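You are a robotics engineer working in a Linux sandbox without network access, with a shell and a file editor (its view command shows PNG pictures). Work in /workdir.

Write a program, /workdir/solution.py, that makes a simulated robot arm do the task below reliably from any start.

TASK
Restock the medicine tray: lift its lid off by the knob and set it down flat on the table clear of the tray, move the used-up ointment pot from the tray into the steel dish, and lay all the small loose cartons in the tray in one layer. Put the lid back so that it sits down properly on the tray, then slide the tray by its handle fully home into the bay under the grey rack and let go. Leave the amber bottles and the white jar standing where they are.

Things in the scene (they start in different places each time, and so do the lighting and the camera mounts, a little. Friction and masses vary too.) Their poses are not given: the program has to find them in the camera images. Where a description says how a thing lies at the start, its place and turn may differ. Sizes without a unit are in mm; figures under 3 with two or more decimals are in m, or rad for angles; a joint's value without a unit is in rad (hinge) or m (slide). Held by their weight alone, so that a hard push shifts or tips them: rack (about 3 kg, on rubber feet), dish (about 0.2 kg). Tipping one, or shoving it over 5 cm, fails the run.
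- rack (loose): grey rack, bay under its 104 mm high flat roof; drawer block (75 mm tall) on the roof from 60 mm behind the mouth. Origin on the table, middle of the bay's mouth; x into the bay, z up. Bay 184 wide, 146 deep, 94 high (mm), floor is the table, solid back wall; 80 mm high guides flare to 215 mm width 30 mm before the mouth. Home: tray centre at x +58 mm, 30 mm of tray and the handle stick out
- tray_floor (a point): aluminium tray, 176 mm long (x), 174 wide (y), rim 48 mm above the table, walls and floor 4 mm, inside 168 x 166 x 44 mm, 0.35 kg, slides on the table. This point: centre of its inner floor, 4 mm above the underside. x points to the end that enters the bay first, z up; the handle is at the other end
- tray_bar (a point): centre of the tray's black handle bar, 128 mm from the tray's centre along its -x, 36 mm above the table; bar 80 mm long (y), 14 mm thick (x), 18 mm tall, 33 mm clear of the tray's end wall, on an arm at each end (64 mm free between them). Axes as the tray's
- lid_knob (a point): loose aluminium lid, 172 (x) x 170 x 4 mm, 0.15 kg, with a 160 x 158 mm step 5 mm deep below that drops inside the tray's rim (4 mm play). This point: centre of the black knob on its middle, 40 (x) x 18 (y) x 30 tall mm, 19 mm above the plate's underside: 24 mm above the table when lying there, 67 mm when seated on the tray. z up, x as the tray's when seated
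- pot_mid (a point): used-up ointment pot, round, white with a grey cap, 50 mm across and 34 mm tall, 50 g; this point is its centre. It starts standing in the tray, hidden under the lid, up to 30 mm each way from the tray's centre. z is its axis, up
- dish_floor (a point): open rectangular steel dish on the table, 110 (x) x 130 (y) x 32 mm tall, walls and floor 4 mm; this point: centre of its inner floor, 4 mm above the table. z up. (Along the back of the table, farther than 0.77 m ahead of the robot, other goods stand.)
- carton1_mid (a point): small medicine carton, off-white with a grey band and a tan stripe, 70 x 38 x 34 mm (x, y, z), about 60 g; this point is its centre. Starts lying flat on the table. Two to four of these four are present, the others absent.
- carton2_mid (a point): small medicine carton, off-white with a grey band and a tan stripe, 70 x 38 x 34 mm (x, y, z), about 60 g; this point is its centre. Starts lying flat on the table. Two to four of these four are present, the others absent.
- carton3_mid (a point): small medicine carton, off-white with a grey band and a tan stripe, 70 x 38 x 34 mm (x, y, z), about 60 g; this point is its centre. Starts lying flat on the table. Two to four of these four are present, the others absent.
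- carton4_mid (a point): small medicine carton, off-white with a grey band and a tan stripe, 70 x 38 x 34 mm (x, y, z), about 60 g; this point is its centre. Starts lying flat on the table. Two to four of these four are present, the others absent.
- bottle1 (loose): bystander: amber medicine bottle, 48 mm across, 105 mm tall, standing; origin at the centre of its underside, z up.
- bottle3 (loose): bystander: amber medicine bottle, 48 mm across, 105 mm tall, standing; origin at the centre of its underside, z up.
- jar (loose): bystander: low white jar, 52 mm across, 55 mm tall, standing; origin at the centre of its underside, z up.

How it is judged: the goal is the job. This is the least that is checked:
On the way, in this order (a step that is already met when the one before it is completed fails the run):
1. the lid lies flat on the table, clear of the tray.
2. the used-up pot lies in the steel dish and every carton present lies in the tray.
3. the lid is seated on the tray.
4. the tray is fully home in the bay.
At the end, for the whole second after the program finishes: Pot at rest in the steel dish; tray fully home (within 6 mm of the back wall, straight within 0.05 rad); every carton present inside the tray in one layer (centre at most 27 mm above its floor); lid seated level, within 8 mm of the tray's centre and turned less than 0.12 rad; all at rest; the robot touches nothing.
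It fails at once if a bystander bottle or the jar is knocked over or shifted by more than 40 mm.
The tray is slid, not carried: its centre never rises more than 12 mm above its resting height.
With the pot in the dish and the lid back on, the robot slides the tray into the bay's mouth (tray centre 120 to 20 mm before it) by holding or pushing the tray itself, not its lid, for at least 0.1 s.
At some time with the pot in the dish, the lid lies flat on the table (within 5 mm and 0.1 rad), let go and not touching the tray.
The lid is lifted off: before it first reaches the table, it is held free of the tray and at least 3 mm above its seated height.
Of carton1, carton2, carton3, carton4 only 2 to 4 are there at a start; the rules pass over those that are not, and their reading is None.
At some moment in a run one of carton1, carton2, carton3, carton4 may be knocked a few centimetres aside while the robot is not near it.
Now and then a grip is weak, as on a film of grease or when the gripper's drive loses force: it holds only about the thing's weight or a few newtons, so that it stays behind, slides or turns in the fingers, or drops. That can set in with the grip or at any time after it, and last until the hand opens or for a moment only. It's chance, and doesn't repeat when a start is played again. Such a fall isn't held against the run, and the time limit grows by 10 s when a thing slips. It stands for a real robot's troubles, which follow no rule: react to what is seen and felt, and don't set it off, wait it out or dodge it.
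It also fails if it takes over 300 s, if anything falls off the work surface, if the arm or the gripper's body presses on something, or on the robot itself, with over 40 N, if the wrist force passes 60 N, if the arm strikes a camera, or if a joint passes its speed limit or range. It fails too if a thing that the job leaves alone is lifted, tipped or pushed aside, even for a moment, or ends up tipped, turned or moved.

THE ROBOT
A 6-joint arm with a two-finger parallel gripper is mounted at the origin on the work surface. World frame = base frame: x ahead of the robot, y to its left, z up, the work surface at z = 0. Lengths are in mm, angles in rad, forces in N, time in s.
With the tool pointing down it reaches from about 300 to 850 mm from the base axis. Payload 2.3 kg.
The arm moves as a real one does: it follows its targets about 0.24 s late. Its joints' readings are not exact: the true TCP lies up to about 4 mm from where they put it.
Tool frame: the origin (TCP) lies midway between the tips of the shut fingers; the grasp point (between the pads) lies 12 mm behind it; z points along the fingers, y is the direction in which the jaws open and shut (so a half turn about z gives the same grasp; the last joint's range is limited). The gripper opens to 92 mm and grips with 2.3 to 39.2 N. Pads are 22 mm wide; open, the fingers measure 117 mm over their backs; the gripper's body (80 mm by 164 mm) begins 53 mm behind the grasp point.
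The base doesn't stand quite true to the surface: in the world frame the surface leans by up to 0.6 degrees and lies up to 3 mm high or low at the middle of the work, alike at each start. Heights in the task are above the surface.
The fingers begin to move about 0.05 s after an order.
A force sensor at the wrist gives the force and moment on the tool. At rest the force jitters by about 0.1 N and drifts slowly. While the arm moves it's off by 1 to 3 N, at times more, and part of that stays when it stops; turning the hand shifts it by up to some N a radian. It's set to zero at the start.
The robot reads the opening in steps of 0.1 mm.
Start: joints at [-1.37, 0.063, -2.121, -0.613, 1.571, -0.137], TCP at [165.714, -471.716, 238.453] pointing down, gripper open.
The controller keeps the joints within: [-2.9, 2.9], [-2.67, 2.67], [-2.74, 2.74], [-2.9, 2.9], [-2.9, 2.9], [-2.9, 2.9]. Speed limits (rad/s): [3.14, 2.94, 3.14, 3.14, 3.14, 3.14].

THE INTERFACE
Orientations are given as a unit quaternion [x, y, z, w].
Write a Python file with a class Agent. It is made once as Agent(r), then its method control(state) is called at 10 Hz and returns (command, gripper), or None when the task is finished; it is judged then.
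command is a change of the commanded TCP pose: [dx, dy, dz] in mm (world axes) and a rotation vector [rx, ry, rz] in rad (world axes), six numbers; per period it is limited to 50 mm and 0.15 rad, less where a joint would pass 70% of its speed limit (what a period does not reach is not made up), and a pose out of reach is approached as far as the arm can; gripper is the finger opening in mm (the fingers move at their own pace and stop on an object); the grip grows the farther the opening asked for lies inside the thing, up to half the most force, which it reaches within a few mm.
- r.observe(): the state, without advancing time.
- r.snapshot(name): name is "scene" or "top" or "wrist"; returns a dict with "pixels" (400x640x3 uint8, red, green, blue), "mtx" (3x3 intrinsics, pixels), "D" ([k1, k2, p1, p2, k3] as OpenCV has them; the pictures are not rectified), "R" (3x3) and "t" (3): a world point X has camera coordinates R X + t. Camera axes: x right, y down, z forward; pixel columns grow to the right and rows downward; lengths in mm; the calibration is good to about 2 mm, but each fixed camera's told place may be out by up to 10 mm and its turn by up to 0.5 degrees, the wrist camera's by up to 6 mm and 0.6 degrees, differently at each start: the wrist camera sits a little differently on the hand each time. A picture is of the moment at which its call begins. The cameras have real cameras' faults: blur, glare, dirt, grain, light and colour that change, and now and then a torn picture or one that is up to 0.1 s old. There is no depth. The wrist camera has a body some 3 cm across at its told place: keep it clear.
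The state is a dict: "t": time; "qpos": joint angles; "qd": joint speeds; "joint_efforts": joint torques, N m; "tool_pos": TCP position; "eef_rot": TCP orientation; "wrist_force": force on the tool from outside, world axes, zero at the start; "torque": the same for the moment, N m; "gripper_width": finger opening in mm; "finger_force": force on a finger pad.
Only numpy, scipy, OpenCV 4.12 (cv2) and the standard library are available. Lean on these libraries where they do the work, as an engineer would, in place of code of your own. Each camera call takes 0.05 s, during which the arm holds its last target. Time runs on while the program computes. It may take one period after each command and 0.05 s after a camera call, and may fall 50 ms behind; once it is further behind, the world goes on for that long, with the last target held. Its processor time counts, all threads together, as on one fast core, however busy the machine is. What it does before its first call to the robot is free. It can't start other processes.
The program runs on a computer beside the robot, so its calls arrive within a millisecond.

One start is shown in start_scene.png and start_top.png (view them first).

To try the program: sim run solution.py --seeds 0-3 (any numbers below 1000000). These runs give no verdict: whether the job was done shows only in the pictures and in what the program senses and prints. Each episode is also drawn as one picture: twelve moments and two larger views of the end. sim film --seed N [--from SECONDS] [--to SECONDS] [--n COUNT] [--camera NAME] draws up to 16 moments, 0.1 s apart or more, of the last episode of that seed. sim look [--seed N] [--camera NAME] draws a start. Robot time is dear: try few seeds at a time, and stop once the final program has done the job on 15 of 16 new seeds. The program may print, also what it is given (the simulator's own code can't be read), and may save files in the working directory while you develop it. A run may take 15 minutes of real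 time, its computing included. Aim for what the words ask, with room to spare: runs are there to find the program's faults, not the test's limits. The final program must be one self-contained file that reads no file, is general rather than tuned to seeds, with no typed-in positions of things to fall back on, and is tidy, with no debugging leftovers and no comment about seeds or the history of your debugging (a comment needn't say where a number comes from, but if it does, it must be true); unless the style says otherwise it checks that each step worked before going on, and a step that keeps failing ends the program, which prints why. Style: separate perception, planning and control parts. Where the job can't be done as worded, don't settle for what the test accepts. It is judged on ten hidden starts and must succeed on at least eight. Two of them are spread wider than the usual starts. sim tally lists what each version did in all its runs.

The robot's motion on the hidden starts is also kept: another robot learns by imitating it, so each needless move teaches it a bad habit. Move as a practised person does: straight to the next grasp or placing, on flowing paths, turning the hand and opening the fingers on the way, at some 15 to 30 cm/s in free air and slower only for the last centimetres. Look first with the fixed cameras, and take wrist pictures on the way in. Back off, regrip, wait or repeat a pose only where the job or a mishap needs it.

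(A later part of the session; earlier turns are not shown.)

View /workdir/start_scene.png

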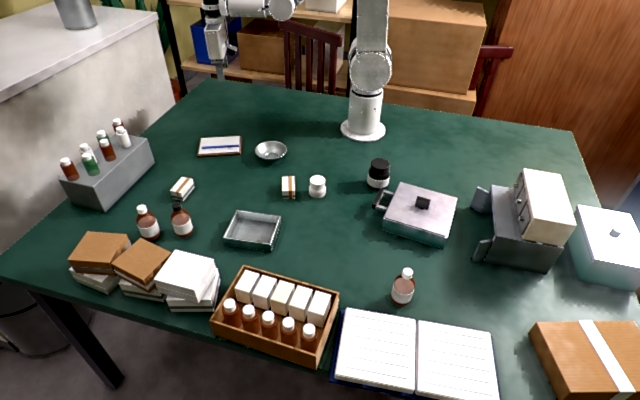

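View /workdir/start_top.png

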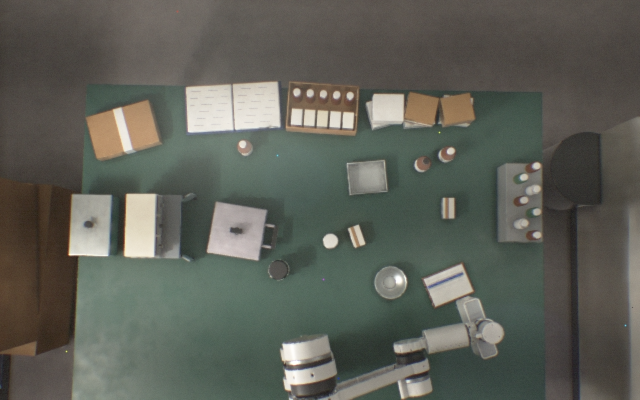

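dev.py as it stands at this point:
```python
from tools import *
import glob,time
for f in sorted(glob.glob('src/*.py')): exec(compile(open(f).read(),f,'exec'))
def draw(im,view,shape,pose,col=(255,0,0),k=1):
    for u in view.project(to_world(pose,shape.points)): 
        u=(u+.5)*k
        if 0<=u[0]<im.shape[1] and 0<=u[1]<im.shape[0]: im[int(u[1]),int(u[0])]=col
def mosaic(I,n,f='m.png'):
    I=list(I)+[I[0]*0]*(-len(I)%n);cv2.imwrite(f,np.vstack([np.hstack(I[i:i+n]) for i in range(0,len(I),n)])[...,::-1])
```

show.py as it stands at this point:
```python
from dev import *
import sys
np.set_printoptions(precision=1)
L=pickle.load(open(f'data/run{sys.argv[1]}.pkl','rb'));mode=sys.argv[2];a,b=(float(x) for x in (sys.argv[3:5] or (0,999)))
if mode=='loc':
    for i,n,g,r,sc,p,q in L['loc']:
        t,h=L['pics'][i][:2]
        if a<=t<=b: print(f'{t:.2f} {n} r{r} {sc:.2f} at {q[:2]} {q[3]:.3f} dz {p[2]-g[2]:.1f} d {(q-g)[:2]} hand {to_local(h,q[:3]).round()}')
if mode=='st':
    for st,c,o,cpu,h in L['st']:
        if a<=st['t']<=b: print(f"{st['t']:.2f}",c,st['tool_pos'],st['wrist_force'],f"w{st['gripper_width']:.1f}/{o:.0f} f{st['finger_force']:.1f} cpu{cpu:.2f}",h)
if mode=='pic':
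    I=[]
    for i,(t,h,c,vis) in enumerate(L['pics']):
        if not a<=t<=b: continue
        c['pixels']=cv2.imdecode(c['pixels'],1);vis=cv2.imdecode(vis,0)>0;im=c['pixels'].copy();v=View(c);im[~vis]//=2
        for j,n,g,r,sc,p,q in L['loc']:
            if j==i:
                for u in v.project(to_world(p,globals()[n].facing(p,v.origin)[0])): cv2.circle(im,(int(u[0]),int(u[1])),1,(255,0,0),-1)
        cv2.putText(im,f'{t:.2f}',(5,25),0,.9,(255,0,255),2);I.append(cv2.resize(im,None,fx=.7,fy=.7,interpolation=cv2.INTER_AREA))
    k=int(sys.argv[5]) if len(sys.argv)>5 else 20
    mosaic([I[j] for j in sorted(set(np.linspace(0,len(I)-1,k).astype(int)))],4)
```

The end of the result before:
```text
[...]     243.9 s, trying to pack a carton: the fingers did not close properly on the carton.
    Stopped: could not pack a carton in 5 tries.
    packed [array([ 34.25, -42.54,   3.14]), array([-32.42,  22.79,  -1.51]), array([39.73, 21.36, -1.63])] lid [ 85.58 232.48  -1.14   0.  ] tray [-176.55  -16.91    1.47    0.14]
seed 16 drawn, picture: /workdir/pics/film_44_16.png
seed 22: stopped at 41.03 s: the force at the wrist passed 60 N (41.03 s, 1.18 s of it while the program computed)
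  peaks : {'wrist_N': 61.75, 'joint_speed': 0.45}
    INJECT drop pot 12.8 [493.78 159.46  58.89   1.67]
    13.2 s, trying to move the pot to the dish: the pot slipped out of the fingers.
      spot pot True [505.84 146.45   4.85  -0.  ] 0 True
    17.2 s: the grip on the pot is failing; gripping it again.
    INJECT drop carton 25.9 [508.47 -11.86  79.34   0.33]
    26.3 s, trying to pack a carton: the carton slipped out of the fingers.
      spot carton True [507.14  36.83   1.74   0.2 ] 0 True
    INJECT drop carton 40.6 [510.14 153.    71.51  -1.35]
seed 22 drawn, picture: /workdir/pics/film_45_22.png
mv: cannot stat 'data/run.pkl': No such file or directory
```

```bash
cd /workdir; python3 - <<'E'
from dev import *
L=pickle.load(open('data/run16.pkl','rb'))
for st,c,o,cpu,h in L['st'][:70:2]:
    x=Rotation.from_quat(st['eef_rot']).as_matrix();print(round(st['t'],2),c,st['tool_pos'],round(np.arctan2(x[1,0],x[0,0]),3),st['qd'].round(1))
E
python3 show.py 10 pic 8 11 4; cp m.png a.png;python3 show.py 10 pic 38.5 46 8; cp m.png b.png; python3 show.py 10 pic 67 75 8; cp m.png c.png; python3 show.py 16 pic 118 125 4; python3 -c "
import cv2,numpy as np
cv2.imwrite('m.png',np.vstack([cv2.imread(f+'.png') for f in 'abcm']))"
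```

View /workdir/m.png

```text
0.0 [ 166.246 -470.429  238.268   -1.228] [ 165.681 -471.544  238.268] -1.233 [ 0.  0.  0. -0. -0.  0.]
1.18 [ 177.799 -447.611  238.268   -1.126] [ 165.722 -471.55   238.61 ] -1.231 [ 0. -0. -0.  0.  0. -0.]
1.38 [ 201.332 -401.132  238.268   -0.919] [ 171.101 -461.752  238.798] -1.183 [ 0.2 -0.2 -0.2 -0.   0.  -0.3]
1.57 [ 225.725 -352.955  238.268   -0.705] [ 188.424 -428.307  238.876] -1.037 [ 0.3 -0.4 -0.4  0.  -0.  -0.6]
1.77 [ 250.117 -304.779  238.268   -0.49 ] [ 211.874 -383.638  239.984] -0.838 [ 0.4 -0.4 -0.4  0.1 -0.  -0.6]
1.98 [ 274.51  -256.602  238.268   -0.275] [ 236.254 -336.053  240.091] -0.627 [ 0.5 -0.4 -0.3  0.1 -0.  -0.5]
2.17 [ 298.902 -208.425  238.268   -0.06 ] [ 260.748 -288.063  240.054] -0.413 [ 0.6 -0.3 -0.2  0.1  0.  -0.5]
2.38 [ 323.295 -160.248  238.268    0.154] [ 285.229 -240.043  239.99 ] -0.198 [ 0.7 -0.2 -0.1  0.1 -0.  -0.4]
2.58 [ 347.687 -112.071  238.268    0.369] [ 309.662 -192.04   239.931] 0.017 [ 0.7 -0.1 -0.   0.   0.  -0.3]
2.77 [372.08  -63.895 238.268   0.584] [ 333.404 -143.622  239.314] 0.232 [ 0.7  0.1  0.  -0.  -0.  -0.3]
2.98 [396.472 -15.718 238.268   0.798] [356.816 -95.292 238.554] 0.447 [ 0.7  0.2  0.1 -0.1 -0.  -0.3]
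3.17 [420.865  32.459 238.268   1.013] [381.016 -47.471 238.683] 0.662 [ 0.7  0.3  0.2 -0.1 -0.  -0.4]
3.38 [445.257  80.636 236.812   1.228] [405.163   0.439 238.764] 0.877 [ 0.6  0.4  0.3 -0.1 -0.  -0.4]
3.58 [469.65  128.813 211.651   1.442] [429.622  48.406 238.649] 1.091 [ 0.6  0.5  0.4 -0.1 -0.  -0.5]
3.77 [490.363 169.722 179.651   1.625] [455.12   96.577 228.951] 1.306 [ 0.5  0.7  0.3 -0.4 -0.  -0.6]
4.08 [496.829 175.805 147.651   1.656] [482.434 154.188 191.104] 1.558 [ 0.2  0.5  0.1 -0.3  0.  -0.3]
4.38 [496.675 179.021 117.169   1.662] [494.981 173.742 159.851] 1.645 [ 0.   0.3 -0.  -0.3 -0.  -0.1]
4.62 [496.417 184.13   89.144   1.673] [497.064 176.729 133.869] 1.657 [ 0.   0.3 -0.1 -0.4  0.  -0. ]
4.83 [496.417 184.13   66.008   1.673] [497.45  182.1   108.656] 1.668 [ 0.   0.4 -0.1 -0.5 -0.  -0. ]
5.03 [496.417 184.13   60.534   1.673] [496.692 183.841  81.494] 1.672 [ 0.   0.4 -0.  -0.4 -0.  -0. ]
5.22 [496.417 184.13   60.534   1.673] [496.154 183.96   65.509] 1.673 [ 0.   0.1 -0.  -0.1 -0.   0. ]
5.42 [496.417 184.13   60.534   1.673] [496.953 184.146  62.891] 1.673 [-0.  0. -0. -0. -0.  0.]
5.62 [496.417 184.13   60.534   1.673] [496.792 184.105  61.781] 1.673 [-0.  0. -0. -0. -0. -0.]
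5.83 [496.417 184.13   61.987   1.673] [497.02  184.158  61.717] 1.673 [ 0.  0. -0. -0.  0. -0.]
6.03 [493.178 184.939  89.077   1.673] [496.968 184.136  61.74 ] 1.673 [-0. -0. -0.  0. -0. -0.]
6.22 [461.232 192.916 130.49    1.673] [493.729 183.771  70.655] 1.673 [ 0.  -0.4 -0.   0.4 -0.   0. ]
6.42 [409.367 205.866 141.878   1.673] [480.774 188.337 106.904] 1.672 [ 0.1 -0.8 -0.3  0.4  0.   0.1]
6.62 [356.976 218.948 141.879   1.674] [442.085 199.24  136.651] 1.672 [ 0.3 -0.6 -0.5  0.1 -0.   0.3]
6.83 [304.598 232.027 129.711   1.674] [390.014 211.579 141.713] 1.673 [ 0.3 -0.4 -0.6 -0.1  0.   0.3]
7.03 [264.093 242.141  97.954   1.674] [339.106 225.318 139.397] 1.673 [ 0.4 -0.1 -0.6 -0.5  0.   0.4]
7.22 [256.013 244.158  65.954   1.674] [292.244 237.742 117.996] 1.675 [ 0.4  0.6 -0.5 -1.   0.   0.4]
7.47 [256.013 244.158  34.793   1.674] [264.692 245.812  83.378] 1.676 [ 0.1  0.8 -0.1 -0.9 -0.   0.1]
7.67 [256.013 244.158  24.835   1.674] [262.931 248.977  56.093] 1.675 [ 0.   1.   0.  -0.9 -0.   0. ]
7.88 [256.013 244.158  18.838   1.674] [258.828 247.065  31.628] 1.675 [ 0.   0.4  0.  -0.4 -0.   0. ]
8.07 [256.013 244.158  18.349   1.674] [260.043 248.019  24.265] 1.674 [ 0.   0.2  0.  -0.2 -0.   0. ]
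Traceback (most recent call last):
  File "/workdir/show.py", line 22, in <module>
    mosaic([I[j] for j in sorted(set(np.linspace(0,len(I)-1,k).astype(int)))],4)
            ~^^^
IndexError: list index out of range
```

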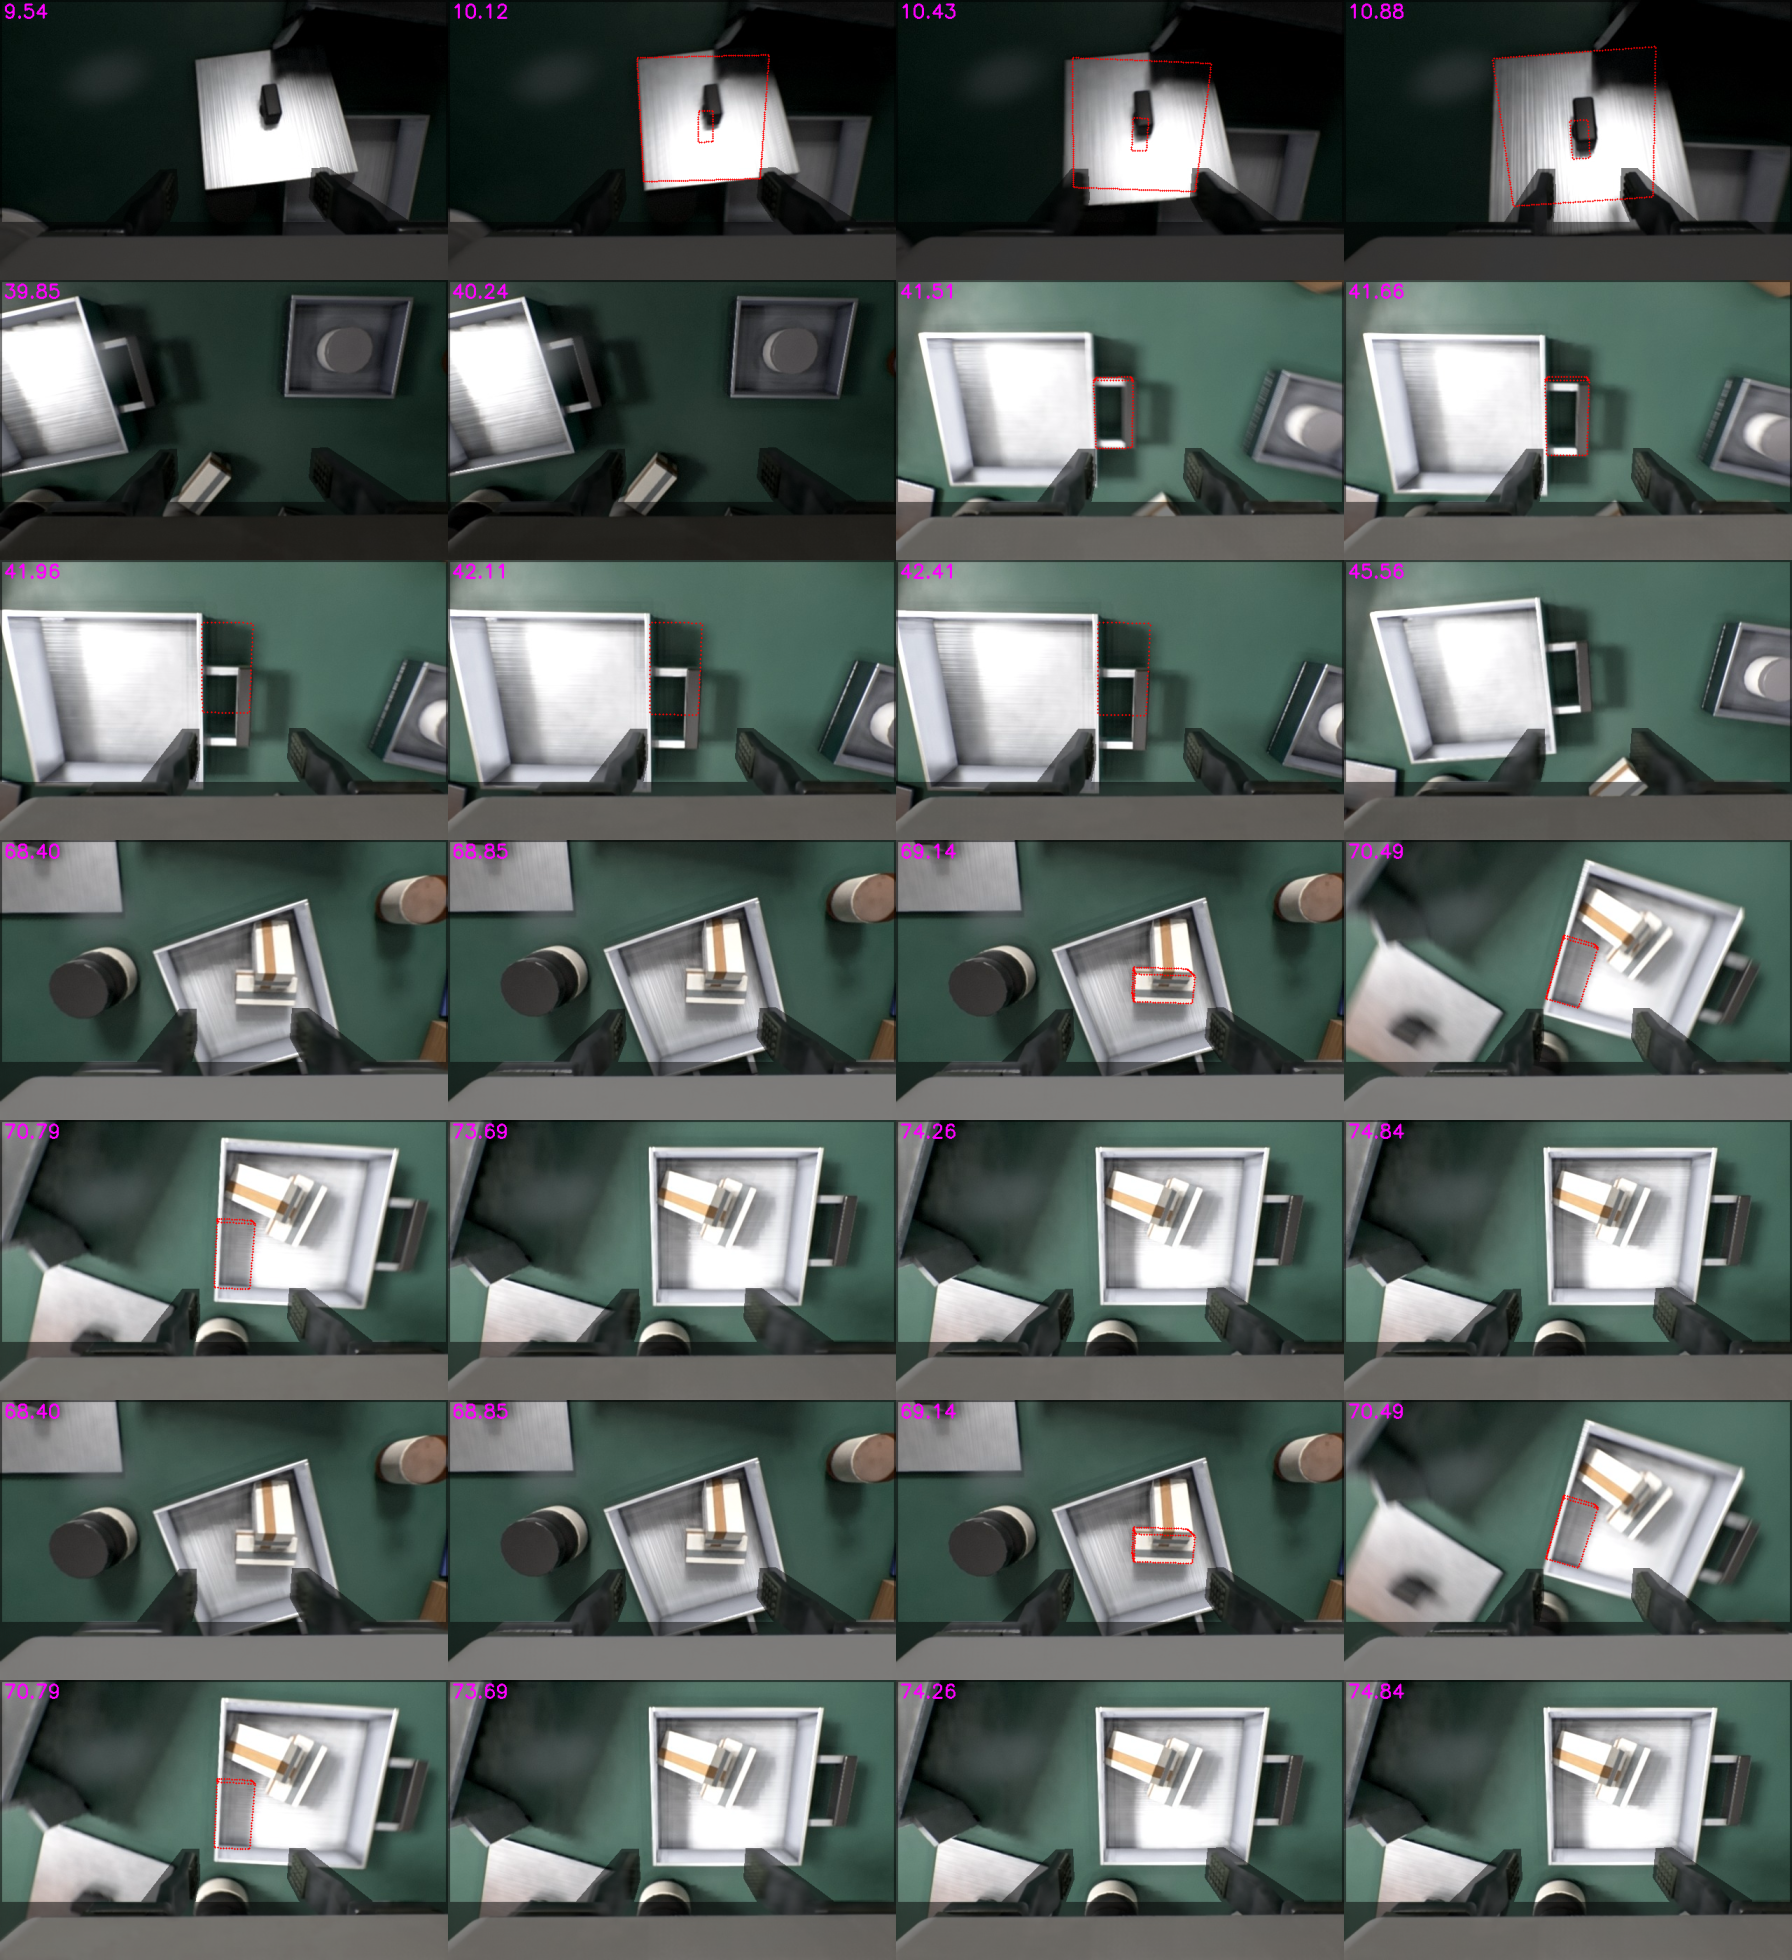

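```bash
cd /workdir; python3 - <<'E'
from dev import *
L=pickle.load(open('data/run16.pkl','rb'))
for st,c,o,cpu,h in L['st'][58:76]+L['st'][140:141]: print(round(st['t'],2),c[:3].round(1),st['tool_pos'].round(1),st['qpos'],st['wrist_force'].round(1),Rotation.from_quat(st['eef_rot']).as_matrix()[:2,2])
Q=[];P=[]
for s in (0,1,2,3,5,8,10,11,12):
    for st,*_ in pickle.load(open(f'data/run{s}.pkl','rb'))['st'][::5]: Q.append(st['qpos']);P.append(st['tool_pos'])
Q=np.array(Q);P=np.array(P);print(Q.min(0),Q.max(0),np.hypot(*P[P[:,2]<40,:2].T).min())
E
```

```text
7.03 [264.1 242.1  98. ] [339.1 225.3 139.4] [ 0.418  0.11  -2.547 -1.092  1.571 -1.255] [ 0.2  3.2 -1.8] [0.005 0.002]
7.12 [257.  243.9  82. ] [314.7 232.2 131.4] [ 0.46   0.113 -2.608 -1.16   1.571 -1.213] [-0.6  3.3 -1.4] [0.009 0.004]
7.22 [256.  244.2  66. ] [292.2 237.7 118. ] [ 0.501  0.153 -2.665 -1.257  1.571 -1.174] [-0.6  1.7 -2.4] [0.008 0.005]
7.38 [256.  244.2  50. ] [269.4 242.7  94.5] [ 0.544  0.261 -2.719 -1.405  1.571 -1.133] [ 0.2  1.6 -2.1] [-0.004 -0.002]
7.47 [256.  244.2  34.8] [264.7 245.8  83.4] [ 0.558  0.336 -2.732 -1.494  1.571 -1.118] [-1.   1.5 -1.3] [-0.003 -0.002]
7.58 [256.  244.2  27.8] [263.9 248.3  71.3] [ 0.566  0.425 -2.737 -1.591  1.57  -1.11 ] [-0.   2.2 -1.4] [ 0.001 -0.   ]
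7.67 [256.  244.2  24.8] [262.9 249.   56.1] [ 0.569  0.525 -2.738 -1.69   1.57  -1.107] [ 0.2  2.7 -2.1] [-0.002 -0.002]
7.78 [256.  244.2  21.8] [260.5 247.9  41.2] [ 0.57   0.615 -2.738 -1.771  1.57  -1.105] [ 0.9  1.6 -3.1] [-0.009 -0.007]
7.88 [256.  244.2  18.8] [258.8 247.1  31.6] [ 0.571  0.674 -2.737 -1.825  1.57  -1.104] [ 0.   1.7 -2.2] [-0.013 -0.009]
7.97 [256.  244.2  18.3] [259.2 247.4  27.1] [ 0.571  0.709 -2.735 -1.861  1.57  -1.104] [-0.   1.9 -2.1] [-0.011 -0.008]
8.07 [256.  244.2  18.3] [260.  248.   24.3] [ 0.571  0.734 -2.733 -1.887  1.57  -1.103] [ 0.1  2.2 -2.1] [-0.007 -0.005]
8.18 [256.  244.2  18.3] [260.5 248.4  21.9] [ 0.571  0.751 -2.73  -1.904  1.57  -1.103] [-0.1  2.  -2.1] [-0.005 -0.004]
8.28 [256.  244.2  18.3] [260.8 248.5  20.7] [ 0.571  0.76  -2.729 -1.913  1.57  -1.103] [ 0.1  2.3 -2. ] [-0.004 -0.004]
8.38 [256.  244.2  18.3] [261.1 248.7  20.4] [ 0.571  0.764 -2.729 -1.918  1.57  -1.103] [ 0.   2.1 -1.6] [-0.003 -0.003]
8.47 [256.  244.2  18.3] [261.2 248.8  20.3] [ 0.571  0.765 -2.728 -1.92   1.57  -1.103] [-0.3  2.5 -2. ] [-0.002 -0.003]
8.57 [256.  244.2  18.3] [261.2 248.8  20.1] [ 0.571  0.767 -2.728 -1.921  1.57  -1.103] [-0.3  2.4 -1.8] [-0.003 -0.003]
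8.68 [256.  244.2  18.3] [261.1 248.8  19.8] [ 0.571  0.768 -2.728 -1.921  1.57  -1.103] [-0.3  2.3 -1.9] [-0.003 -0.003]
8.78 [256.  244.2  18.3] [261.1 248.8  19.7] [ 0.571  0.768 -2.728 -1.921  1.57  -1.103] [-0.1  2.3 -1.8] [-0.003 -0.003]
15.28 [256.  244.2  18.3] [261.1 248.8  19.6] [ 0.571  0.769 -2.728 -1.922  1.57  -1.103] [-0.   2.4  0.2] [-0.003 -0.003]
[-1.37  -0.544 -2.703 -1.894  1.568 -2.393] [ 0.946  0.943 -1.296 -0.426  1.571  2.641] 370.05840632459945
```

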